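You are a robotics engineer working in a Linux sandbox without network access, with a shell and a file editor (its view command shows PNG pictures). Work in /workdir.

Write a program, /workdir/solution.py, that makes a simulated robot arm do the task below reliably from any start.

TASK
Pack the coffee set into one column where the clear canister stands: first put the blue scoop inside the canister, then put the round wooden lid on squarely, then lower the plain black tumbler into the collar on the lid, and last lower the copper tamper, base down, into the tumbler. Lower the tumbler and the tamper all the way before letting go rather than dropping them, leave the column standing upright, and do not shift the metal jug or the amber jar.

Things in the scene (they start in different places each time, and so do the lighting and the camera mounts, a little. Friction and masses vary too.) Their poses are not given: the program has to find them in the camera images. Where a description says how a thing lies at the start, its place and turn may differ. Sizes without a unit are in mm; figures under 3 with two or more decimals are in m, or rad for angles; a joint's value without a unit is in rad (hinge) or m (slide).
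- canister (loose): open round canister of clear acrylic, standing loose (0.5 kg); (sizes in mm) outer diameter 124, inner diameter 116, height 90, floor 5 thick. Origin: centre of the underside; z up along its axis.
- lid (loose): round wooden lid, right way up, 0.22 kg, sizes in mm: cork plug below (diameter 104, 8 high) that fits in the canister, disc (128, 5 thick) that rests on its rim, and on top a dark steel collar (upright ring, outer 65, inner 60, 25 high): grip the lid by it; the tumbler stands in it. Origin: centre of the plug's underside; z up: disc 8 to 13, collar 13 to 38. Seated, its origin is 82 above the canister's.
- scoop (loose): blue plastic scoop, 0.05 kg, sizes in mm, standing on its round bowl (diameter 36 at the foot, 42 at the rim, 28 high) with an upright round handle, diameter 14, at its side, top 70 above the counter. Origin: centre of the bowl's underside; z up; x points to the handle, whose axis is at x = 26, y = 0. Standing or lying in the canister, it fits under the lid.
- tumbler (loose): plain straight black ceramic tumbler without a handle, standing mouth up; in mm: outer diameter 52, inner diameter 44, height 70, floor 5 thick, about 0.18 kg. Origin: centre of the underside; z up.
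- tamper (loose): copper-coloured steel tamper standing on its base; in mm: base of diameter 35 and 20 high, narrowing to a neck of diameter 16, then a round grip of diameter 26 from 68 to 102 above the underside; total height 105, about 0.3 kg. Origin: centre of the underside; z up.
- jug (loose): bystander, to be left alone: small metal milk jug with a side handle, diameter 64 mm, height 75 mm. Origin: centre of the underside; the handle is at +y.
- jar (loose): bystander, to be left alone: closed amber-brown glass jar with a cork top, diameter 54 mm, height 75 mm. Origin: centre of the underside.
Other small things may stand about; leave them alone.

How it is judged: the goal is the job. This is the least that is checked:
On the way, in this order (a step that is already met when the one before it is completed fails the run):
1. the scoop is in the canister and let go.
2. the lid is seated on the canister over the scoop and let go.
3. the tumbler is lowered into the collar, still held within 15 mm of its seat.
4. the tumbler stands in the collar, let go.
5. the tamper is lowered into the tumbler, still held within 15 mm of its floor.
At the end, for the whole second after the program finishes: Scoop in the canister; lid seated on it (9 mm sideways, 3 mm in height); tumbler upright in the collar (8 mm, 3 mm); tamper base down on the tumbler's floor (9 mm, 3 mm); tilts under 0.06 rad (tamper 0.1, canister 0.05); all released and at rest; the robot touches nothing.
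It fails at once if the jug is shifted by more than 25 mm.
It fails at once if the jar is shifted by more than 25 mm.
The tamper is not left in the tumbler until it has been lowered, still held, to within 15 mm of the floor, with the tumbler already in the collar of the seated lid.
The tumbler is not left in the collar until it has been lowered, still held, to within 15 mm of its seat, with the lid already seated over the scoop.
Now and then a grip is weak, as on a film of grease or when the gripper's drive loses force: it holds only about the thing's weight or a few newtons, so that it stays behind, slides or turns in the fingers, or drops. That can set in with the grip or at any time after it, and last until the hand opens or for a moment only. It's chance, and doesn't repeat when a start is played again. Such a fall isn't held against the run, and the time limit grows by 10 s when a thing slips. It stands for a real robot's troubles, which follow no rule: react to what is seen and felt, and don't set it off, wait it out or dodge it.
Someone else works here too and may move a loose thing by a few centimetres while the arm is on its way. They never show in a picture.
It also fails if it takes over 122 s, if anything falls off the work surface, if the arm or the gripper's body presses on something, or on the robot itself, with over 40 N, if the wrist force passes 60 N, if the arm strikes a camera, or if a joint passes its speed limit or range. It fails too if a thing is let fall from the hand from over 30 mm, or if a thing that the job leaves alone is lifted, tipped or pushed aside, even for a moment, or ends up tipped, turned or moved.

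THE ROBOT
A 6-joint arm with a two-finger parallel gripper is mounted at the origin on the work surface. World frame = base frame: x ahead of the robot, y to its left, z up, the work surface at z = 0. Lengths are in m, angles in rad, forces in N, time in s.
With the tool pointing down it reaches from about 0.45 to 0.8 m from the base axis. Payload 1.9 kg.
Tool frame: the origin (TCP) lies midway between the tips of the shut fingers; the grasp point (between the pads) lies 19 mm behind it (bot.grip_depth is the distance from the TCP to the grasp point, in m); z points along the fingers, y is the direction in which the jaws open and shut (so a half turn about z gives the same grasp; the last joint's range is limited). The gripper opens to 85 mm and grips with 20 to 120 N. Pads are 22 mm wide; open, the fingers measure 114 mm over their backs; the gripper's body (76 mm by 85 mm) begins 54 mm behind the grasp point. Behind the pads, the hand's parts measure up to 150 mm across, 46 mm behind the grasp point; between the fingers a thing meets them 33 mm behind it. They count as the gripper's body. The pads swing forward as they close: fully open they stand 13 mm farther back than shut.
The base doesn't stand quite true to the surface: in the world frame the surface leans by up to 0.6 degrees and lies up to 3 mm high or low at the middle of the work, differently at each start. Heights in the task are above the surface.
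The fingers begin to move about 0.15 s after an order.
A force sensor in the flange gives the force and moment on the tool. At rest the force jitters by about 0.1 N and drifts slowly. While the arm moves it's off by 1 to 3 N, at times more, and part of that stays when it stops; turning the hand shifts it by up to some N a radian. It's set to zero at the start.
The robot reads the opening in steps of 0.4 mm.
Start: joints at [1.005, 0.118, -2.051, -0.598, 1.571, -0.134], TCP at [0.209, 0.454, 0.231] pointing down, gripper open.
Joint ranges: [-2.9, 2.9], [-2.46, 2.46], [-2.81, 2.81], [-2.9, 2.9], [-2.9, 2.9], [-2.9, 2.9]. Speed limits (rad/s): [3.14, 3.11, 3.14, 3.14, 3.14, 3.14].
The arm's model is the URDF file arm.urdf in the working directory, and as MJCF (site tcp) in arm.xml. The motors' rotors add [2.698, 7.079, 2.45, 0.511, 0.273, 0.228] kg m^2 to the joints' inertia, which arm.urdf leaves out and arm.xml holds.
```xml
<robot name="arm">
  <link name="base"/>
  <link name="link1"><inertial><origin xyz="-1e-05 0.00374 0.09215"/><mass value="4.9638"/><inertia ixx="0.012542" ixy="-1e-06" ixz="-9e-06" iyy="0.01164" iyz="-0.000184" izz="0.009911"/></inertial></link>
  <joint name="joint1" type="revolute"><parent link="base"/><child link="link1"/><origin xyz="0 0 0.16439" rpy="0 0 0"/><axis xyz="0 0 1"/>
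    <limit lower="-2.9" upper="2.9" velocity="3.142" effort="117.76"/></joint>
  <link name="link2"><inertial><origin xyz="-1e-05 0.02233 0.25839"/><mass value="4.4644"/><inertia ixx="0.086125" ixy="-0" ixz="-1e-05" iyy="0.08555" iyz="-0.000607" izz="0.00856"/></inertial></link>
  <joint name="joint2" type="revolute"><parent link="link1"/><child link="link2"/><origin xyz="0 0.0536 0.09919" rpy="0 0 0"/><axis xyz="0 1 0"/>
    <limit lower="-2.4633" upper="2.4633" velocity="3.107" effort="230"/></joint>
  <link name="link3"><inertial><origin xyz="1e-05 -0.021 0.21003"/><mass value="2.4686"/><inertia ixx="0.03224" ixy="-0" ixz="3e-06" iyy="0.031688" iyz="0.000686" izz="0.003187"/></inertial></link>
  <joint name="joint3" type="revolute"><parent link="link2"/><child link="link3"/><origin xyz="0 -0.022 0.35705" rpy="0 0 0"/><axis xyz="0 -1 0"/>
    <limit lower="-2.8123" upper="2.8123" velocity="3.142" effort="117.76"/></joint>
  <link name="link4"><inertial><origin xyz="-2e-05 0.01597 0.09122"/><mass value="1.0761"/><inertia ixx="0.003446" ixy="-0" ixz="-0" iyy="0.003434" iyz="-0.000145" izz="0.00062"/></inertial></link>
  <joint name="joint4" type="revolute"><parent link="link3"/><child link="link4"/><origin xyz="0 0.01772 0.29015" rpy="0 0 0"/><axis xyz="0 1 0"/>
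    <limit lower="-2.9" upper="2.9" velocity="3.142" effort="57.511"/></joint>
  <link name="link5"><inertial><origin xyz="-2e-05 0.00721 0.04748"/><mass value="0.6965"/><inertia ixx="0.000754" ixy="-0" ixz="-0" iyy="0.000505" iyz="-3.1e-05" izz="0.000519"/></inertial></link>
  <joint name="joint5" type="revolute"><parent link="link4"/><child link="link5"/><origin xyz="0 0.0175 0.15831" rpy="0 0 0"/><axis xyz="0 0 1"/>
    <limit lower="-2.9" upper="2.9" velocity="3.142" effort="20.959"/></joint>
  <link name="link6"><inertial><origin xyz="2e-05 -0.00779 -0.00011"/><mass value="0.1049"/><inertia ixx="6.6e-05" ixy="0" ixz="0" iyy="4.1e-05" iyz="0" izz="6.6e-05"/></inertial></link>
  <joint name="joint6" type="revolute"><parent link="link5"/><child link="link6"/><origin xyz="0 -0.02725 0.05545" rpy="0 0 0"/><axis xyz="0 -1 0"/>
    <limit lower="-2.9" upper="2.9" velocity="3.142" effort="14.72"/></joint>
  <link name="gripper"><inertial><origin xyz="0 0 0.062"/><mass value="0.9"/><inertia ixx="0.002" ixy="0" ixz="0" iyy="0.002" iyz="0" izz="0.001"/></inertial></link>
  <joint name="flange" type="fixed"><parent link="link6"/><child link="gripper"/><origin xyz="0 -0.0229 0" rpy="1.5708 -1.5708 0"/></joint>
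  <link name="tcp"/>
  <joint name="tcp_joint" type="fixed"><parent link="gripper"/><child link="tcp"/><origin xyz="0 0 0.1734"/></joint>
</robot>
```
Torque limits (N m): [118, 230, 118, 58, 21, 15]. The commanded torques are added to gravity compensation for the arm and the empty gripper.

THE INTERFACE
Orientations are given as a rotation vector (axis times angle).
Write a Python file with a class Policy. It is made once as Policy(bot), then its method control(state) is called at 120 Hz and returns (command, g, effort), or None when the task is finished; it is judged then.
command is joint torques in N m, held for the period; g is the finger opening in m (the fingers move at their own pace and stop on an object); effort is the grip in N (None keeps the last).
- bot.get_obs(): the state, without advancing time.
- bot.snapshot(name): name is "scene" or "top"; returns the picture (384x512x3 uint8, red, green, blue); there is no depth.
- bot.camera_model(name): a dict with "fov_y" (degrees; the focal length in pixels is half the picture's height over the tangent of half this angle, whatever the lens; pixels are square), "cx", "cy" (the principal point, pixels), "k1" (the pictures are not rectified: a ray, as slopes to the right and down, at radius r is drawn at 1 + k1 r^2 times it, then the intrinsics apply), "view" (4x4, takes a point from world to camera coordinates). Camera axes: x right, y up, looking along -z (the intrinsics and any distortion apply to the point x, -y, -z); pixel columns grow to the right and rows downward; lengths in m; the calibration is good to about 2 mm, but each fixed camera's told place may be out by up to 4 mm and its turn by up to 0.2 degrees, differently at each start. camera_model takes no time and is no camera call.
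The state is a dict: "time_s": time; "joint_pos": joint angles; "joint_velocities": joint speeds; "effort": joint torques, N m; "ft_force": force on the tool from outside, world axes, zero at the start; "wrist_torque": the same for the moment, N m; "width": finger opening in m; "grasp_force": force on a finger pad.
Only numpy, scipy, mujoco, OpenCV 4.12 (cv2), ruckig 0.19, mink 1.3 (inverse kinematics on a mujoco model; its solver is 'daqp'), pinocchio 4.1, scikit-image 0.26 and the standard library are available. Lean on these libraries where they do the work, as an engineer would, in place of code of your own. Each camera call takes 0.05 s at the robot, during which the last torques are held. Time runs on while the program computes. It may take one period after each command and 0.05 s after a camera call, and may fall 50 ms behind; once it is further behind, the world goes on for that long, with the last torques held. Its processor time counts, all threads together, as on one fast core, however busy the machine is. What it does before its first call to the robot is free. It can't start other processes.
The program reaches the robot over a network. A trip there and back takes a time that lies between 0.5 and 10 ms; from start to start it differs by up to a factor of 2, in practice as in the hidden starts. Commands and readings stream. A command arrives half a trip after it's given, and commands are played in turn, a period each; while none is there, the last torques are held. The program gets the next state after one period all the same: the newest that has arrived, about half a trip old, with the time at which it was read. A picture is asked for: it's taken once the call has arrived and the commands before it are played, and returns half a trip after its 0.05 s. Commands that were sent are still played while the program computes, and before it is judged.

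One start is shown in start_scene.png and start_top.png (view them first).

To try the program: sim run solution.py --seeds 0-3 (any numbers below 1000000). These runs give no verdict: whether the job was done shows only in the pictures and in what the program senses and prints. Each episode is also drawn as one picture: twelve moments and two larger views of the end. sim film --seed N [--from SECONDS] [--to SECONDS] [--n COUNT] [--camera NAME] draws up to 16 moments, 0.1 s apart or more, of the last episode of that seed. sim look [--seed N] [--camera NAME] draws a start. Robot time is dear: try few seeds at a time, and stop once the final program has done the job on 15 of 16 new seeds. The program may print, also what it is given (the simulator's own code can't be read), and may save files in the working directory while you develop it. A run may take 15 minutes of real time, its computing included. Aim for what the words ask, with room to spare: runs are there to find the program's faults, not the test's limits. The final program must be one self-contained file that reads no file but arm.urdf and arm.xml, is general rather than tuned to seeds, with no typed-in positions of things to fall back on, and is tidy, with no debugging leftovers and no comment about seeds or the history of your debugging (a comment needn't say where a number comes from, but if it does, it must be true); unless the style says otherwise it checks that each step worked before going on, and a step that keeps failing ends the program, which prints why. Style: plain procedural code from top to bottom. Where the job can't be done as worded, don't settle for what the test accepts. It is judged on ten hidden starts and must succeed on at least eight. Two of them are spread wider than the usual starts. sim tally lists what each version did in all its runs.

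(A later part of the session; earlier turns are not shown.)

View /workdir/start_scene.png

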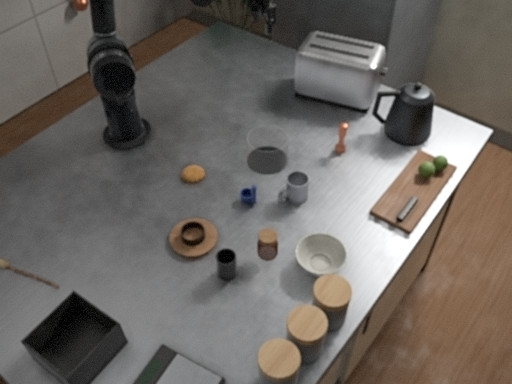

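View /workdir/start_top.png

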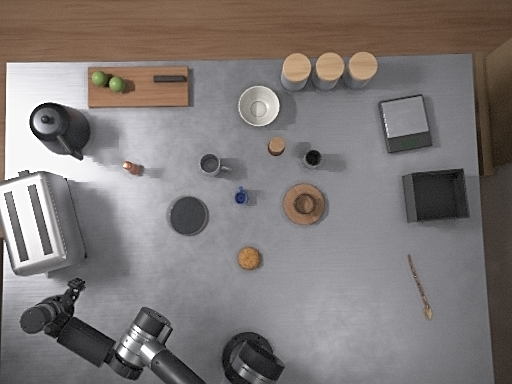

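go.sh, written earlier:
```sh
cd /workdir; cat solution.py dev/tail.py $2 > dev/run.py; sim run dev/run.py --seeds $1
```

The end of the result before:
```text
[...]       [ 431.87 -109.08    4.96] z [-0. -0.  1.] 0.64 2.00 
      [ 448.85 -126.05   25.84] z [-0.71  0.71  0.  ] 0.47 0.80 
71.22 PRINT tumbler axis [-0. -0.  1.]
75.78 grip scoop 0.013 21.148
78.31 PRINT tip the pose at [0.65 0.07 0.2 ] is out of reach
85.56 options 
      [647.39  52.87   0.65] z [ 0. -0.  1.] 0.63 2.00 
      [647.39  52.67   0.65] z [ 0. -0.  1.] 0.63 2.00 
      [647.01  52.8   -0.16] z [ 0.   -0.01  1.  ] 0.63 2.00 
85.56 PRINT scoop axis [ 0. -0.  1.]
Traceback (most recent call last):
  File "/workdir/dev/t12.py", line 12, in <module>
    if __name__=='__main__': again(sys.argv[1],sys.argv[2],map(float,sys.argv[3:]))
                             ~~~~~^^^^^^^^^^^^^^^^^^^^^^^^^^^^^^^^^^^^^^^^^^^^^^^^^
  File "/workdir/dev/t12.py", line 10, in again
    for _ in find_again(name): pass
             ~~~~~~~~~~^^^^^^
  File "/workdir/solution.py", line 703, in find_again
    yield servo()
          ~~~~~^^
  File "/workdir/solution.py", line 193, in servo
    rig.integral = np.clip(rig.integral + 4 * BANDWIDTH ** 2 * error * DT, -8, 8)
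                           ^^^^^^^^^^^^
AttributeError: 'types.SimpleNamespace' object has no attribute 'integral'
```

```bash
cd /workdir; wc -l solution.py; sed -i 's/rig.views={}; rig.goal/rig.views={}; rig.integral=np.zeros(6); rig.opening=rig.force=0; rig.goal/' dev/rp.py
python dev/t12.py old/00163.pkl tumbler 18 28 38 48 | grep -E "=>|mouth"; echo;  python dev/t12.py logs/00163.pkl tumbler 36 | grep -E "=>|mouth"; python dev/v2.py 00163 tumbler 36 53
sed -i "s/load(L,L\['looks'\]\[-1\]); /load(L,min(L['looks'],key=lambda k:abs(k['state']['time_s']-20)))/; s/'tumbler',.076/'tamper',.05/" dev/t10.py; python dev/t10.py | head -30
```

View /workdir/pics/z.png

```text
1192 solution.py
mouth top 0.18702367840050624 1.6863993
mouth scene -0.32570890453754414 0.22073056
mouth top -0.21928725387012976 0.9742144
mouth scene -0.7149027035964308 0.95491153
mouth top -0.2029733333277237 1.0301855
mouth scene 0.3464940273848108 5.669279
=> 18.0 [ 0.32 -0.3   0.03] [ 0.08 -1.    0.  ] 0.6664867972361028 0.7951421737670898
mouth top 0.05889482975982391 1.5123292
mouth scene -0.6319786938050169 0.15307546
mouth top 0.05610475742873015 1.5282894
mouth scene -0.63517349260998 0.15582737
mouth top 0.05845701157679362 1.0900444
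mouth scene -0.6336663457189066 1.010849
mouth top -0.219078191908094 0.97744083
mouth scene -0.7147698135605286 0.95385075
=> 28.0 [ 0.28 -0.33  0.03] [ 0.92 -0.38  0.  ] 0.6552776037860274 0.9896903038024902
mouth top 0.1281931324383221 0.9965609
mouth scene 0.2789478579372355 0.8191043
mouth top 0.136653229450329 0.96292454
mouth scene 0.2541486441109418 0.79439443
mouth top -0.2192333755153971 0.97950155
mouth scene -0.7148715733929862 0.9542009
mouth top 0.13673372804113043 0.9456173
mouth scene 0.2542463450015604 0.7856397
=> 38.0 [ 0.34 -0.32  0.03] [-0.76 -0.65  0.  ] 0.6534846215920952 1.0012688636779785
mouth top 0.17620285277980272 0.7805326
mouth scene -0.3997691935449065 0.6433304
mouth top 0.1772956767555895 0.7765466
mouth scene -0.4062100158337064 0.6431262
mouth top -0.21944240910428486 0.9683226
mouth scene -0.7150044093030654 0.95297074
mouth top 0.18228812190767524 1.0289227
mouth scene -0.4008091964684948 0.7868617
=> 48.0 [ 0.32 -0.37  0.03] [-0.23  0.97  0.  ] 0.6689559009826794 1.0032851696014404

mouth top -0.08359566184638048 1.2319727
mouth scene 0.28453296905462466 0.85221696
mouth top 0.08725963158719097 1.6879224
mouth scene 0.39858771342872823 1.8241973
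mouth top -0.21823090303296921 1.0118982
mouth scene -0.7143522406454504 0.9577874
=> 36.0 [0.49 0.13 0.03] [-0.97 -0.23  0.  ] 0.6522422186696198 0.9539856910705566
[ 0.49 -0.09  0.  ] [-0.7  -0.17 -0.7 ] None
   gap [-0.18  0.87 -1.41  0.05  1.28 -0.3 ] -0.010265069405001492
[ 0.49 -0.09  0.  ] [-0.7  -0.17 -0.7 ] None
   gap [-0.2   0.77 -1.66 -0.31  1.33  2.77] -0.011841564741493876
[ 0.5  -0.09  0.  ] [-0.55 -0.13 -0.83] None
   gap [-0.2   0.77 -1.66 -0.31  1.33 -0.37] -0.011841564741478565
[ 0.5  -0.09  0.  ] [-0.55 -0.13 -0.83] None
   gap [-0.22  0.73 -1.83 -0.58  1.38  2.73] -0.011016582796782921
[ 0.5  -0.09 -0.  ] [-0.42 -0.1  -0.9 ] None
   gap [-0.22  0.73 -1.83 -0.58  1.38 -0.41] -0.011016582714444549
[ 0.5  -0.09 -0.  ] [-0.42 -0.1  -0.9 ] None
   gap [-0.3   0.81 -2.21 -1.45  1.57  2.61] -0.0060343403645563565
[ 0.51 -0.09 -0.  ] [-0. -0. -1.] None
   gap [-0.3   0.81 -2.21 -1.45  1.57 -0.53] -0.006034340383782588
[ 0.51 -0.09 -0.  ] [-0. -0. -1.] None
the tamper lies where the hand cannot stand it up
```

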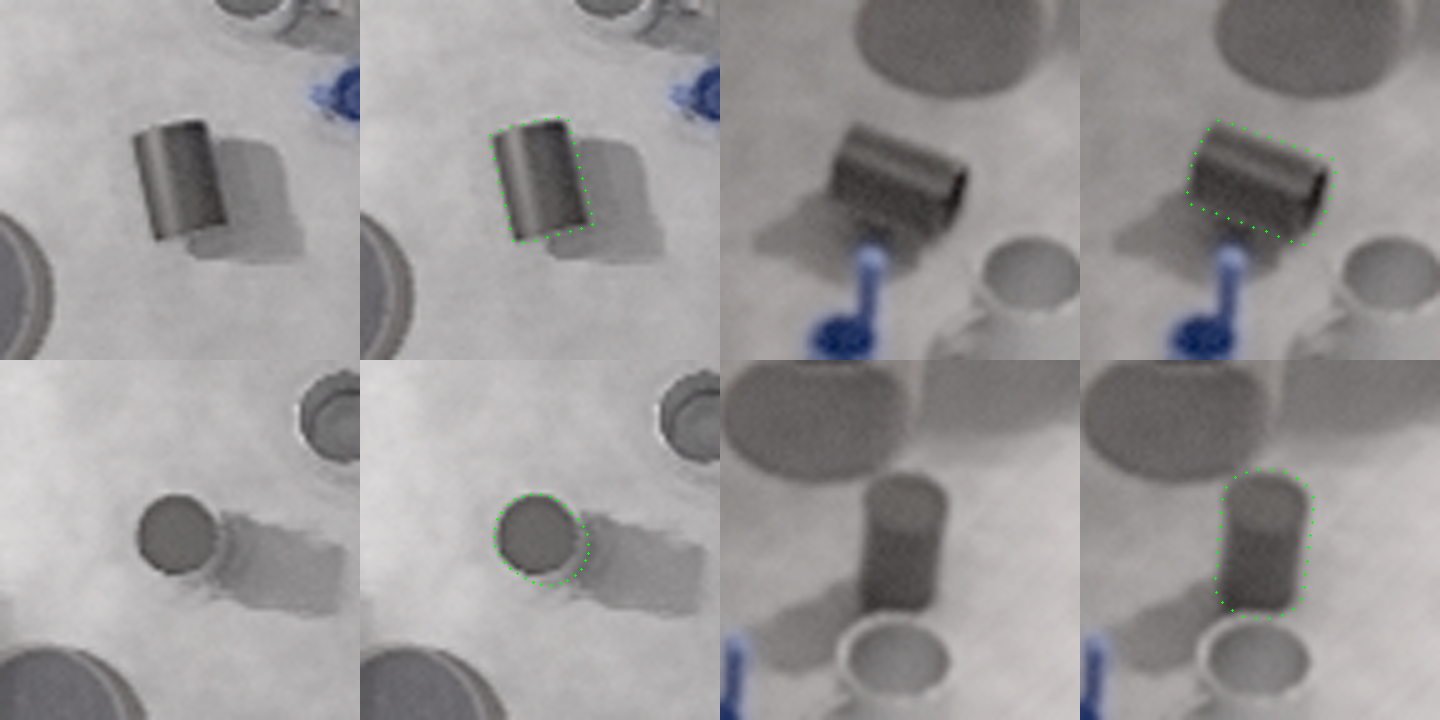

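```bash
cd /workdir; cat > dev/t13.py <<'E'
import sys,time; sys.path.insert(0,'dev')
from t5 import *
np.set_printoptions(precision=3)
for f in ('00163','39681'):
    L=pickle.load(open('logs/%s.pkl'%f,'rb'))
    load(L,L['looks'][0]); rig.things=L['looks'][1]['things']; rig.clutter=find_clutter(); rig.home=L['st'][0,1:7]
    load(L,min(L['looks'],key=lambda k:abs(k['state']['time_s']-20)))
    print({n:a.p[:2] for n,a in rig.things.items()})
    at=rig.things['tamper']; c=at.p+at.R[:,2]*.087
    h=np.vstack(placed(hand_pieces(.05),pose(c-UP*.015,pointing_down(np.arctan2(at.R[1,2],at.R[0,2])+np.pi/2)))); print(c,gap_to_things(h,'tamper').min(),gap_to_clutter(h).min())
o=[]
s.note=lambda *w: o.append(w[3]) if w[0]=='mouth' and w[1]=='scene' else None
for f in sorted(glob.glob('data/g*.pkl')):
    start(f); mouth_evidence(rig.things['tumbler'])
for f,t in (('00163',54),('39681',71)):
    L=pickle.load(open('logs/%s.pkl'%f,'rb')); i=np.argmin([abs(k['state']['time_s']-t) for k in L['looks']]); 
    i=max(j for j,k in enumerate(L['looks']) if k['state']['time_s']<t); load(L,L['looks'][i]); mouth_evidence(L['looks'][i+1]['things']['tumbler'])
print(np.array(o))
E
python dev/t13.py
```

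```text
{'lid': array([ 0.518, -0.264]), 'scoop': array([0.511, 0.009]), 'canister': array([0.383, 0.272]), 'jar': array([ 0.635, -0.227]), 'tumbler': array([0.572, 0.354]), 'jug': array([0.585, 0.079]), 'tamper': array([ 0.421, -0.107])}
[ 0.505 -0.087  0.013] -0.006128665201432945 0.13346055090548217
{'lid': array([ 0.451, -0.295]), 'scoop': array([0.562, 0.091]), 'canister': array([0.48 , 0.261]), 'jar': array([ 0.626, -0.263]), 'tumbler': array([0.659, 0.243]), 'jug': array([ 0.608, -0.088]), 'tamper': array([ 0.454, -0.   ])}
[0.539 0.02  0.014] -0.010779437771593858 0.14543501198772302
[0.3   0.135 0.87  0.129 0.115 0.154 0.687 0.135 0.148 0.096 0.447 0.661 0.093 0.134 0.633 0.167 0.669 0.907 0.122 0.637 1.375 0.621]
```

```bash
cd /workdir; PYTHONPATH=dev python - <<'E'
from ed import *
between("def mouth_evidence","def refit",'''def facing(at):
    """How squarely the thing's top faces the scene camera; negative if its base does."""
    return at.R[:, 2] @ unit(rig.cameras["scene"].eye - at.p)


def end_shade(at):
    """Brightness of the tumbler's visible end over that of its wall: the mouth shows black, the base grey."""
    centre, patch = middle("tumbler", at), grid(0.01, 0.005, at.R[:, :2])
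    end, wall = (sample(rig.views["scene"]["dark"], project(rig.cameras["scene"], p + patch)[None]).mean()
                 for p in (centre + np.sign(facing(at)) * 0.035 * at.R[:, 2], centre))
    return end / min(wall, -0.1)


''')
rep("mouth_evidence(best) < 0:","(end_shade(best) < 0.55) != (facing(best) > 0):")
rep('''    rig.things[name] = best
''','''    if name == "tumbler" and not is_lying(best) and apart(best.p, seat.p) > 0.08 and end_shade(best) > 1.15:
        raise Trouble("the tumbler stands upside down")
    rig.things[name] = best
''')
rep('''    for slant in (0.8, 0.6, 0.45, 0.0):''','''    ends_unclear = name == "tumbler" and abs(facing(at)) < 0.35
    for slant in (0.0,) if ends_unclear else (0.8, 0.6, 0.45, 0.0):''')
rep('''failing that, an upright one
    from which it can be laid down again with its top pointing outward."""''','''failing that, or if its top cannot
    be told from its base, an upright one from which it can be laid down again pointing outward."""''')
rep("if best.score < 0.38:","if best.score < 0.42:")
E
sed -i 's/spot=free_spots(np.array(\[.5,0,0\]),0.09)\[0\]/spot=free_spots(np.array([.5,0,0]),0.1); spot=spot[np.hypot(spot[:,0],spot[:,1])<.58][0]/; s/at_height(spot,.2)/at_height(spot,.17 if name=="scoop" else .24)/g' dev/tip.py
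sed "s/^TIP=.*/TIP=('tamper',)/" dev/tip.py > dev/tipa.py; sed "s/^TIP=.*/TIP=('scoop',)/" dev/tip.py > dev/tipb.py
mv logs/* old; sh dev/go.sh 12,13 dev/tipa.py; sh dev/go.sh 14,15 dev/tipb.py; grep -hE "PRINT|contact|options|turn|  z | z \[|grip " logs/*.txt | awk '!/ z \[/ || $(NF-1)>0.5' | cut -c1-150
```

```text
seed 12: ran (100.07 s, 4.73 s of it while the program computed)
  peaks (forces smoothed over 0.04 s; joint_speed as a share of its limit): {'wrist_N': 15.67, 'joint_speed': 0.61}
  printed:
    98.6 The coffee set is packed.
    log 24022
seed 13: ran (97.22 s, 4.5 s of it while the program computed)
  peaks (forces smoothed over 0.04 s; joint_speed as a share of its limit): {'wrist_N': 12.4, 'joint_speed': 0.61}; upsets: ['scoop was moved 32 mm at 2.9 s']
  printed:
    3.8 The scoop has been moved.
    95.7 The coffee set is packed.
    log 08271
seed 12 drawn, picture: /workdir/pics/film_44_12.png
seed 13 drawn, picture: /workdir/pics/film_44_13.png
2 run
seed 14: ran (110.75 s, 6.05 s of it while the program computed)
  peaks (forces smoothed over 0.04 s; joint_speed as a share of its limit): {'wrist_N': 21.06, 'joint_speed': 0.61}
  printed:
    65.2 Trying again: the lid may not be seated.
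    89.4 Trying again: the tamper is slipping.
    109.2 The coffee set is packed.
    log 33306
seed 15: ran (38.62 s, 20.32 s of it while the program computed)
  peaks (forces smoothed over 0.04 s; joint_speed as a share of its limit): {'wrist_N': 4.17, 'joint_speed': 0.58}
  printed:
    18.1 Trying again: the scoop lies where the hand cannot stand it up.
    21.0 Trying again: the scoop lies where the hand cannot stand it up.
    24.2 Trying again: the scoop lies where the hand cannot stand it up.
    27.8 Trying again: the scoop lies where the hand cannot stand it up.
    30.8 Trying again: the scoop lies where the hand cannot stand it up.
    33.8 Trying again: the scoop lies where the hand cannot stand it up.
    37.0 Stopped: the scoop could not be packed in six tries.
    log 06802
seed 14 drawn, picture: /workdir/pics/film_46_14.png
seed 15 drawn, picture: /workdir/pics/film_46_15.png
2 run
6.50 grip scoop 0.013 21.158
18.14 options 
      [469.14  -4.63  -0.52] z [-0. -0.  1.] 0.53 2.00 
      [455.65  -6.33  19.8 ] z [ 0.97 -0.23  0.02] 0.68 1.97 
      [456.15  -6.43  19.8 ] z [ 0.97 -0.23  0.02] 0.68 1.99 
      [455.85  -6.33  19.8 ] z [ 0.97 -0.23  0.02] 0.68 1.97 
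18.14 PRINT Trying again: the scoop lies where the hand cannot stand it up.
20.99 options 
      [469.14  -4.93  -0.52] z [-0. -0.  1.] 0.53 2.00 
      [455.85  -6.33  19.8 ] z [ 0.97 -0.23  0.02] 0.68 1.98 
      [455.65  -6.33  19.8 ] z [ 0.97 -0.23  0.02] 0.68 1.97 
      [456.15  -6.43  19.8 ] z [ 0.97 -0.23  0.02] 0.68 1.99 
      [455.75  -6.33  19.8 ] z [ 0.97 -0.23  0.02] 0.68 1.97 
20.99 PRINT Trying again: the scoop lies where the hand cannot stand it up.
24.19 options 
      [469.14  -4.93  -0.52] z [-0. -0.  1.] 0.53 2.00 
      [455.85  -6.33  19.8 ] z [ 0.97 -0.23  0.02] 0.68 1.98 
      [455.65  -6.33  19.8 ] z [ 0.97 -0.23  0.02] 0.68 1.97 
      [455.85  -6.33  19.8 ] z [ 0.97 -0.23  0.02] 0.68 1.97 
      [456.15  -6.43  19.8 ] z [ 0.97 -0.23  0.02] 0.68 1.99 
24.19 PRINT Trying again: the scoop lies where the hand cannot stand it up.
27.76 options 
      [468.84  -5.22  -0.53] z [-0. -0.  1.] 0.53 2.00 
      [455.85  -6.33  19.8 ] z [ 0.97 -0.23  0.02] 0.68 1.98 
      [455.65  -6.33  19.8 ] z [ 0.97 -0.23  0.02] 0.68 1.97 
      [455.85  -6.33  19.8 ] z [ 0.97 -0.23  0.02] 0.68 1.97 
      [451.15  -5.63  19.8 ] z [ 0.97 -0.23  0.02] 0.63 2.00 
27.76 PRINT Trying again: the scoop lies where the hand cannot stand it up.
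30.83 options 
      [469.24  -4.53  -0.52] z [-0. -0.  1.] 0.53 2.00 
      [455.85  -6.33  19.8 ] z [ 0.97 -0.23  0.02] 0.68 1.98 
      [455.95  -6.33  19.8 ] z [ 0.97 -0.23  0.02] 0.68 1.97 
      [455.85  -6.33  19.8 ] z [ 0.97 -0.23  0.02] 0.68 1.97 
      [456.15  -6.43  19.8 ] z [ 0.97 -0.23  0.02] 0.68 1.99 
30.83 PRINT Trying again: the scoop lies where the hand cannot stand it up.
33.83 options 
      [469.14  -4.93  -0.52] z [-0. -0.  1.] 0.53 2.00 
      [455.85  -6.33  19.8 ] z [ 0.97 -0.23  0.02] 0.68 1.98 
      [455.95  -6.63  19.79] z [ 0.97 -0.23  0.02] 0.68 1.97 
      [455.85  -6.33  19.8 ] z [ 0.97 -0.23  0.02] 0.68 1.97 
      [456.15  -6.43  19.8 ] z [ 0.97 -0.23  0.02] 0.68 1.99 
33.83 PRINT Trying again: the scoop lies where the hand cannot stand it up.
37.05 options 
      [469.14  -4.93  -0.52] z [-0. -0.  1.] 0.53 2.00 
      [455.85  -6.33  19.8 ] z [ 0.97 -0.23  0.02] 0.68 1.98 
      [455.65  -6.33  19.8 ] z [ 0.97 -0.23  0.02] 0.68 1.97 
      [455.85  -6.33  19.8 ] z [ 0.97 -0.23  0.02] 0.68 1.97 
      [455.85  -6.43  19.8 ] z [ 0.97 -0.23  0.02] 0.68 1.99 
37.05 PRINT Stopped: the scoop could not be packed in six tries.
3.83 PRINT The scoop has been moved.
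7.45 grip scoop 0.013 21.143
15.41 contact scoop True 0.471
21.62 grip lid 0.064 20.265
28.80 contact lid True -1.157
36.60 grip tumbler 0.052 20.620
42.22 contact tumbler True 2.223
49.29 grip tamper 0.025 21.266
60.42 options 
      [492.76   7.94  -0.  ] z [-0. -0.  1.] 0.51 2.00 
      [479.54   3.01  18.6 ] z [ 1.    0.08 -0.05] 0.75 2.00 
      [482.54   1.61  18.6 ] z [ 1.    0.08 -0.05] 0.74 2.00 
      [479.44   2.91  18.6 ] z [ 1.    0.08 -0.05] 0.75 2.00 
60.42 turn 0.800 -1 [-0.06  0.88 -0.81  0.68  1.47 -0.1 ] [ 0.06  0.48 -1.6   0.21  1.11  2.67]
65.83 grip tamper 0.025 25.703
78.09 options 
      [455.66   0.34  -0.05] z [-0. -0.  1.] 0.72 2.00 
      [456.17  -0.24   1.58] z [-0. -0.  1.] 0.71 2.00 
84.85 grip tamper 0.025 22.672
91.66 contact tamper True -1.334
95.67 PRINT The coffee set is packed.
6.20 grip scoop 0.013 21.173
15.37 contact scoop True 0.997
23.51 grip lid 0.064 19.983
30.46 contact lid True 2.179
37.62 grip tumbler 0.052 20.939
43.98 contact tumbler True -2.012
51.58 grip tamper 0.025 22.019
62.72 options 
      [481.59 -13.89  18.09] z [ 0.76  0.65 -0.05] 0.77 2.00 
      [466.49 -26.39  18.09] z [ 0.76  0.65 -0.05] 0.53 2.00 
62.72 turn 0.450 1 [ 0.06  0.5  -1.6  -0.17  1.3   2.54] [-0.34  0.73 -0.84  1.15  1.93  0.16]
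69.20 grip tamper 0.025 24.603
80.61 options 
      [455.82  -8.47  -0.59] z [-0.  0.  1.] 0.73 2.00 
      [456.56  -9.16   2.45] z [-0.  0.  1.] 0.72 2.00 
87.35 grip tamper 0.025 22.631
94.49 contact tamper True 3.195
98.57 PRINT The coffee set is packed.
6.31 grip scoop 0.013 21.186
17.86 options 
      [473.12  25.58   0.09] z [-0.  0.  1.] 0.57 2.00 
      [460.45  27.77  20.46] z [ 0.99 -0.16  0.02] 0.64 2.00 
      [462.05  27.67  20.46] z [ 0.97 -0.23  0.02] 0.58 2.00
17.86 turn 0.600 -1 [-0.14  0.54 -1.43  0.2   1.58  0.01] [ 0.15  0.47 -1.61  0.35  1.09  2.76]
22.92 grip scoop 0.013 23.954
36.35 options 
      [432.18  21.7    0.06] z [0. 0. 1.] 0.66 2.00 
      [425.82  22.49   0.06] z [-0.  0.  1.] 0.54 2.00 
      [431.98  21.8    0.06] z [0. 0. 1.] 0.66 2.00 
      [431.5   22.56  -4.37] z [-0. -0.  1.] 0.66 2.00 
40.96 grip scoop 0.013 21.128
48.83 contact scoop True -2.560
57.16 grip lid 0.063 21.614
63.91 contact lid True 3.810
65.16 PRINT Trying again: the lid may not be seated.
67.95 options 
      [ 576.38 -260.11   86.87] z [-0. -0.  1.] 0.72 2.00 
      [ 575.35 -259.4    83.06] z [-0. -0.  1.] 0.76 2.00 
      [ 577.45 -260.6    91.06] z [-0. -0.  1.] 0.68 2.00
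74.61 grip tumbler 0.051 21.607
81.37 contact tumbler True 1.706
88.67 grip tamper 0.025 21.782
89.40 PRINT Trying again: the tamper is slipping.
98.24 grip tamper 0.025 23.018
105.29 contact tamper True -1.247
109.25 PRINT The coffee set is packed.
```

```bash
cd /workdir; cat > dev/t10.py <<'E'
import sys,time,collections; sys.path.insert(0,'dev')
from rp import *
np.set_printoptions(precision=2)
L=pickle.load(open('logs/06802.pkl','rb'))
load(L,L['looks'][0]); rig.things=L['looks'][1]['things']; rig.clutter=find_clutter(); rig.home=L['st'][0,1:7]
load(L,L['looks'][-1]); print({n:a.p[:2] for n,a in rig.things.items()})
o=s.joints_if_clear; g=s.robot_gap; sj=s.solve_joints; last={}
def rg(q,*a): last['gap']=g(q,*a); return last['gap']
def sv(*a): last['q']=sj(*a); return last['q']
s.robot_gap=rg; s.solve_joints=sv; n=0
def j(t,*a):
    global n
    last.clear(); r=o(t,*a); n+=1
    if n<14 or n%17==0 or r is not None: print(n,t.p,t.R[:,2],r is not None,last)
    return r
s.joints_if_clear=j
try: print(plan_turn('scoop',.038))
except Trouble as e: print(e)
E
python dev/t10.py | cut -c1-170| head -70
```

```text
{'lid': array([ 0.51, -0.35]), 'canister': array([0.41, 0.21]), 'jar': array([ 0.59, -0.07]), 'tamper': array([0.62, 0.29]), 'tumbler': array([0.46, 0.1 ]), 'jug': array(
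1 [ 0.51  0.   -0.  ] [-0.7   0.17 -0.7 ] False {'q': array([-0.15,  0.91, -1.31,  0.15,  1.63, -3.08])}
2 [ 0.51  0.   -0.  ] [-0.7   0.17 -0.7 ] False {'q': array([-0.15,  0.91, -1.31,  0.15,  1.63,  0.06]), 'gap': np.float64(-0.009465028558128804)}
3 [ 0.51  0.   -0.  ] [-0.55  0.13 -0.83] False {'q': array([-0.15,  0.8 , -1.59, -0.22,  1.62, -3.07])}
4 [ 0.51  0.   -0.  ] [-0.55  0.13 -0.83] False {'q': array([-0.15,  0.8 , -1.59, -0.22,  1.62,  0.07]), 'gap': np.float64(0.002324355488537773)}
5 [ 0.51  0.   -0.01] [-0.42  0.1  -0.9 ] False {'q': array([-0.14,  0.75, -1.78, -0.51,  1.61, -3.06])}
6 [ 0.51  0.   -0.01] [-0.42  0.1  -0.9 ] True {'q': array([-0.14,  0.75, -1.78, -0.51,  1.61,  0.08]), 'gap': np.float64(0.011073066929161962)}
7 [0.51 0.   0.15] [-0.42  0.1  -0.9 ] True {'q': array([-0.14,  0.46, -1.62, -0.06,  1.61,  0.08]), 'gap': np.float64(0.07251928062235519)}
8 [ 0.4  -0.05  0.05] [-0.6   0.66 -0.45] False {'q': array([-0.47,  0.75, -1.51,  0.39,  1.89, -2.97])}
9 [ 0.43 -0.09  0.05] [-0.75 -0.48 -0.45] False {'q': array([-0.08,  0.78, -1.48,  0.31,  1.  ,  2.81])}
10 [ 0.41 -0.04  0.05] [-0.26  0.85 -0.45] True {'q': array([-0.58,  0.63, -1.81,  0.12,  2.18, -2.78]), 'gap': np.float64(0.024995613102362146)}
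11 [ 0.41 -0.04  0.15] [-0.26  0.85 -0.45] True {'q': array([-0.58,  0.44, -1.7 ,  0.42,  2.18, -2.78]), 'gap': np.float64(0.08469648478680591)}
12 [ 0.41 -0.04  0.2 ] [-0.26  0.85 -0.45] True {'q': array([-0.58,  0.37, -1.61,  0.57,  2.18, -2.78]), 'gap': np.float64(0.12169735999421832)}
13 [ 0.41 -0.04  0.25] [-0.26  0.85 -0.45] True {'q': array([-0.58,  0.33, -1.49,  0.74,  2.18, -2.78]), 'gap': np.float64(0.1666884338371444)}
14 [ 0.41 -0.04  0.3 ] [-0.26  0.85 -0.45] True {'q': array([-0.58,  0.31, -1.35,  0.9 ,  2.18, -2.78]), 'gap': np.float64(0.20168792807409108)}
15 [ 0.44 -0.09  0.05] [-0.46 -0.76 -0.45] True {'q': array([ 0.03,  0.69, -1.8 , -0.1 ,  0.72,  2.53]), 'gap': np.float64(0.010857596346471904)}
16 [ 0.44 -0.09  0.15] [-0.46 -0.76 -0.45] True {'q': array([ 0.03,  0.49, -1.71,  0.18,  0.72,  2.53]), 'gap': np.float64(0.07659128845113887)}
17 [ 0.44 -0.09  0.2 ] [-0.46 -0.76 -0.45] True {'q': array([ 0.03,  0.42, -1.63,  0.34,  0.72,  2.53]), 'gap': np.float64(0.11696872232515623)}
18 [ 0.44 -0.09  0.25] [-0.46 -0.76 -0.45] True {'q': array([ 0.03,  0.36, -1.53,  0.5 ,  0.72,  2.53]), 'gap': np.float64(0.16340682413259386)}
19 [ 0.44 -0.09  0.3 ] [-0.46 -0.76 -0.45] True {'q': array([ 0.03,  0.33, -1.4 ,  0.66,  0.72,  2.53]), 'gap': np.float64(0.20538078755190098)}
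23 [ 0.43 -0.04  0.05] [-0.26  0.85 -0.45] True {'q': array([-0.56,  0.67, -1.73,  0.15,  2.19, -2.77]), 'gap': np.float64(0.01799319712381947)}
24 [ 0.43 -0.04  0.15] [-0.26  0.85 -0.45] True {'q': array([-0.56,  0.5 , -1.61,  0.44,  2.19, -2.77]), 'gap': np.float64(0.08250785230933219)}
25 [ 0.43 -0.04  0.2 ] [-0.26  0.85 -0.45] True {'q': array([-0.56,  0.43, -1.52,  0.59,  2.19, -2.77]), 'gap': np.float64(0.11671057038624144)}
26 [ 0.43 -0.04  0.25] [-0.26  0.85 -0.45] True {'q': array([-0.56,  0.39, -1.41,  0.75,  2.19, -2.77]), 'gap': np.float64(0.16671105701147035)}
27 [ 0.43 -0.04  0.3 ] [-0.26  0.85 -0.45] True {'q': array([-0.56,  0.37, -1.26,  0.92,  2.19, -2.77]), 'gap': np.float64(0.2017024067905306)}
28 [ 0.47 -0.09  0.05] [-0.46 -0.76 -0.45] True {'q': array([ 0.03,  0.73, -1.71, -0.06,  0.72,  2.52]), 'gap': np.float64(0.006132109265563453)}
29 [ 0.47 -0.09  0.15] [-0.46 -0.76 -0.45] True {'q': array([ 0.03,  0.54, -1.62,  0.22,  0.72,  2.52]), 'gap': np.float64(0.07115458140146966)}
30 [ 0.47 -0.09  0.2 ] [-0.46 -0.76 -0.45] True {'q': array([ 0.03,  0.48, -1.54,  0.37,  0.72,  2.52]), 'gap': np.float64(0.1168761379620539)}
31 [ 0.47 -0.09  0.25] [-0.46 -0.76 -0.45] True {'q': array([ 0.03,  0.42, -1.43,  0.52,  0.72,  2.52]), 'gap': np.float64(0.16674650390479603)}
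32 [ 0.47 -0.09  0.3 ] [-0.46 -0.76 -0.45] True {'q': array([ 0.03,  0.4 , -1.3 ,  0.68,  0.72,  2.52]), 'gap': np.float64(0.20539342456177506)}
34 [ 0.4  -0.1   0.05] [-0.53  0.72 -0.45] False {'q': array([-0.57,  0.77, -1.47,  0.4 ,  1.89, -2.97])}
36 [ 0.41 -0.08  0.05] [-0.16  0.88 -0.45] True {'q': array([-0.69,  0.64, -1.78,  0.13,  2.18, -2.78]), 'gap': np.float64(0.024992213463600615)}
37 [ 0.41 -0.08  0.15] [-0.16  0.88 -0.45] True {'q': array([-0.69,  0.46, -1.67,  0.42,  2.18, -2.78]), 'gap': np.float64(0.08492098825537048)}
38 [ 0.41 -0.08  0.2 ] [-0.16  0.88 -0.45] True {'q': array([-0.69,  0.4 , -1.58,  0.58,  2.18, -2.78]), 'gap': np.float64(0.12426790226927456)}
39 [ 0.41 -0.08  0.25] [-0.16  0.88 -0.45] True {'q': array([-0.69,  0.35, -1.46,  0.74,  2.18, -2.78]), 'gap': np.float64(0.16691325199763496)}
40 [ 0.41 -0.08  0.3 ] [-0.16  0.88 -0.45] True {'q': array([-0.69,  0.33, -1.32,  0.91,  2.18, -2.78]), 'gap': np.float64(0.21691273258918722)}
41 [ 0.44 -0.14  0.05] [-0.54 -0.71 -0.45] True {'q': array([-0.09,  0.7 , -1.77, -0.09,  0.72,  2.53]), 'gap': np.float64(0.005914761925277873)}
42 [ 0.44 -0.14  0.15] [-0.54 -0.71 -0.45] True {'q': array([-0.09,  0.51, -1.68,  0.2 ,  0.72,  2.53]), 'gap': np.float64(0.0713960543742217)}
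43 [ 0.44 -0.14  0.2 ] [-0.54 -0.71 -0.45] True {'q': array([-0.09,  0.44, -1.6 ,  0.35,  0.72,  2.53]), 'gap': np.float64(0.12063205379120712)}
44 [ 0.44 -0.14  0.25] [-0.54 -0.71 -0.45] True {'q': array([-0.09,  0.38, -1.49,  0.51,  0.72,  2.53]), 'gap': np.float64(0.16705069844042592)}
45 [ 0.44 -0.14  0.3 ] [-0.54 -0.71 -0.45] True {'q': array([-0.09,  0.35, -1.36,  0.67,  0.72,  2.53]), 'gap': np.float64(0.2163353591358913)}
50 [ 0.52 -0.04  0.05] [-0.37 -0.81 -0.45] True {'q': array([ 0.12,  0.82, -1.52,  0.04,  0.71,  2.51]), 'gap': np.float64(0.018663535566545205)}
51 [ 0.52 -0.04  0.15] [-0.37 -0.81 -0.45] True {'q': array([ 0.12,  0.65, -1.43,  0.29,  0.71,  2.51]), 'gap': np.float64(0.06677450501813431)}
52 [ 0.52 -0.04  0.2 ] [-0.37 -0.81 -0.45] True {'q': array([ 0.12,  0.59, -1.35,  0.43,  0.71,  2.51]), 'gap': np.float64(0.11666332013007633)}
53 [ 0.52 -0.04  0.25] [-0.37 -0.81 -0.45] True {'q': array([ 0.12,  0.55, -1.24,  0.58,  0.71,  2.51]), 'gap': np.float64(0.15622158407691178)}
54 [ 0.52 -0.04  0.3 ] [-0.37 -0.81 -0.45] True {'q': array([ 0.12,  0.53, -1.1 ,  0.74,  0.71,  2.51]), 'gap': np.float64(0.2016605860605311)}
58 [ 0.44 -0.11  0.05] [-0.13  0.88 -0.45] True {'q': array([-0.7 ,  0.7 , -1.67,  0.18,  2.2 , -2.76]), 'gap': np.float64(0.02498732963919345)}
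59 [ 0.44 -0.11  0.15] [-0.13  0.88 -0.45] True {'q': array([-0.7 ,  0.53, -1.56,  0.46,  2.2 , -2.76]), 'gap': np.float64(0.08504692926732782)}
60 [ 0.44 -0.11  0.2 ] [-0.13  0.88 -0.45] True {'q': array([-0.7 ,  0.47, -1.47,  0.61,  2.2 , -2.76]), 'gap': np.float64(0.11704738541563331)}
61 [ 0.44 -0.11  0.25] [-0.13  0.88 -0.45] True {'q': array([-0.7 ,  0.43, -1.35,  0.76,  2.2 , -2.76]), 'gap': np.float64(0.167047648057263)}
62 [ 0.44 -0.11  0.3 ] [-0.13  0.88 -0.45] True {'q': array([-0.7 ,  0.41, -1.21,  0.93,  2.2 , -2.76]), 'gap': np.float64(0.21703969301692524)}
63 [ 0.46 -0.17  0.05] [-0.57 -0.68 -0.45] True {'q': array([-0.13,  0.76, -1.65, -0.03,  0.72,  2.52]), 'gap': np.float64(0.005934566494042448)}
64 [ 0.46 -0.17  0.15] [-0.57 -0.68 -0.45] True {'q': array([-0.13,  0.58, -1.56,  0.24,  0.72,  2.52]), 'gap': np.float64(0.07076711955320453)}
65 [ 0.46 -0.17  0.2 ] [-0.57 -0.68 -0.45] True {'q': array([-0.13,  0.51, -1.48,  0.39,  0.72,  2.52]), 'gap': np.float64(0.11735885051741668)}
66 [ 0.46 -0.17  0.25] [-0.57 -0.68 -0.45] True {'q': array([-0.13,  0.46, -1.38,  0.54,  0.72,  2.52]), 'gap': np.float64(0.16717362359604662)}
67 [ 0.46 -0.17  0.3 ] [-0.57 -0.68 -0.45] True {'q': array([-0.13,  0.44, -1.24,  0.7 ,  0.72,  2.52]), 'gap': np.float64(0.2171727627372774)}
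68 [ 0.43 -0.14  0.05] [-0.86  0.24 -0.45] False {'q': array([-0.41,  0.96, -1.07,  0.64,  1.45,  3.08])}
72 [0.55 0.01 0.05] [-0.3  -0.84 -0.45] True {'q': array([ 0.21,  0.87, -1.4 ,  0.1 ,  0.71,  2.5 ]), 'gap': np.float64(0.02149541344848483)}
73 [0.55 0.01 0.15] [-0.3  -0.84 -0.45] True {'q': array([ 0.21,  0.72, -1.31,  0.34,  0.71,  2.5 ]), 'gap': np.float64(0.06655196871612509)}
74 [0.55 0.01 0.2 ] [-0.3  -0.84 -0.45] True {'q': array([ 0.21,  0.66, -1.23,  0.48,  0.71,  2.5 ]), 'gap': np.float64(0.11612740266151532)}
75 [0.55 0.01 0.25] [-0.3  -0.84 -0.45] True {'q': array([ 0.21,  0.63, -1.11,  0.63,  0.71,  2.5 ]), 'gap': np.float64(0.15356234288909046)}
76 [0.55 0.01 0.3 ] [-0.3  -0.84 -0.45] True {'q': array([ 0.21,  0.61, -0.96,  0.79,  0.71,  2.5 ]), 'gap': np.float64(0.18994234824042472)}
80 [ 0.49 -0.11  0.05] [-0.15  0.88 -0.45] True {'q': array([-0.64,  0.79, -1.48,  0.26,  2.23, -2.74]), 'gap': np.float64(0.010476416164594868)}
81 [ 0.49 -0.11  0.15] [-0.15  0.88 -0.45] True {'q': array([-0.64,  0.64, -1.37,  0.52,  2.23, -2.74]), 'gap': np.float64(0.06706974135057894)}
82 [ 0.49 -0.11  0.2 ] [-0.15  0.88 -0.45] True {'q': array([-0.64,  0.59, -1.28,  0.67,  2.23, -2.74]), 'gap': np.float64(0.1170692343832285)}
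83 [ 0.49 -0.11  0.25] [-0.15  0.88 -0.45] True {'q': array([-0.64,  0.56, -1.15,  0.82,  2.23, -2.74]), 'gap': np.float64(0.16706872109121285)}
84 [ 0.49 -0.11  0.3 ] [-0.15  0.88 -0.45] True {'q': array([-0.64,  0.55, -0.99,  0.99,  2.23, -2.74]), 'gap': np.float64(0.21706819397872415)}
85 [ 0.51 -0.17  0.05] [-0.55 -0.7  -0.45] False {'q': array([-0.12,  0.85, -1.45,  0.07,  0.71,  2.51]), 'gap': np.float64(-0.006863341945986548)}
89 [ 0.44 -0.16  0.05] [-0.04  0.89 -0.45] True {'q': array([-0.79,  0.73, -1.61,  0.2 ,  2.21, -2.75]), 'gap': np.float64(0.024973574507237528)}
90 [ 0.44 -0.16  0.15] [-0.04  0.89 -0.45] True {'q': array([-0.79,  0.56, -1.5 ,  0.47,  2.21, -2.75]), 'gap': np.float64(0.0852507355187549)}
Traceback (most recent call last):
  File "/workdir/dev/t10.py", line 17, in <module>
    try: print(plan_turn('scoop',.038))
               ~~~~~~~~~^^^^^^^^^^^^^^
  File "/workdir/solution.py", line 1096, in plan_turn
    second = None if first is None else plan_put(name, grip, stand if slant else np.eye(3), first, opening)
                                        ~~~~~~~~^^^^^^^^^^^^^^^^^^^^^^^^^^^^^^^^^^^^^^^^^^^^^^^^^^^^^^^^^^^
  File "/workdir/solution.py", line 1075, in plan_put
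    q = joints_above(tool, name, opening, start, 0.1)
  File "/workdir/solution.py", line 1054, in joints_above
    q = joints_if_clear(pose(at_height(tool.p, z), tool.R), name, opening)
  File "/workdir/dev/t10.py", line 14, in j
    if n<14 or n%17==0 or r is not None: print(n,t.p,t.R[:,2],r is not None,last)
                                         ~~~~~^^^^^^^^^^^^^^^^^^^^^^^^^^^^^^^^^^^
BrokenPipeError: [Errno 32] Broken pipe
```

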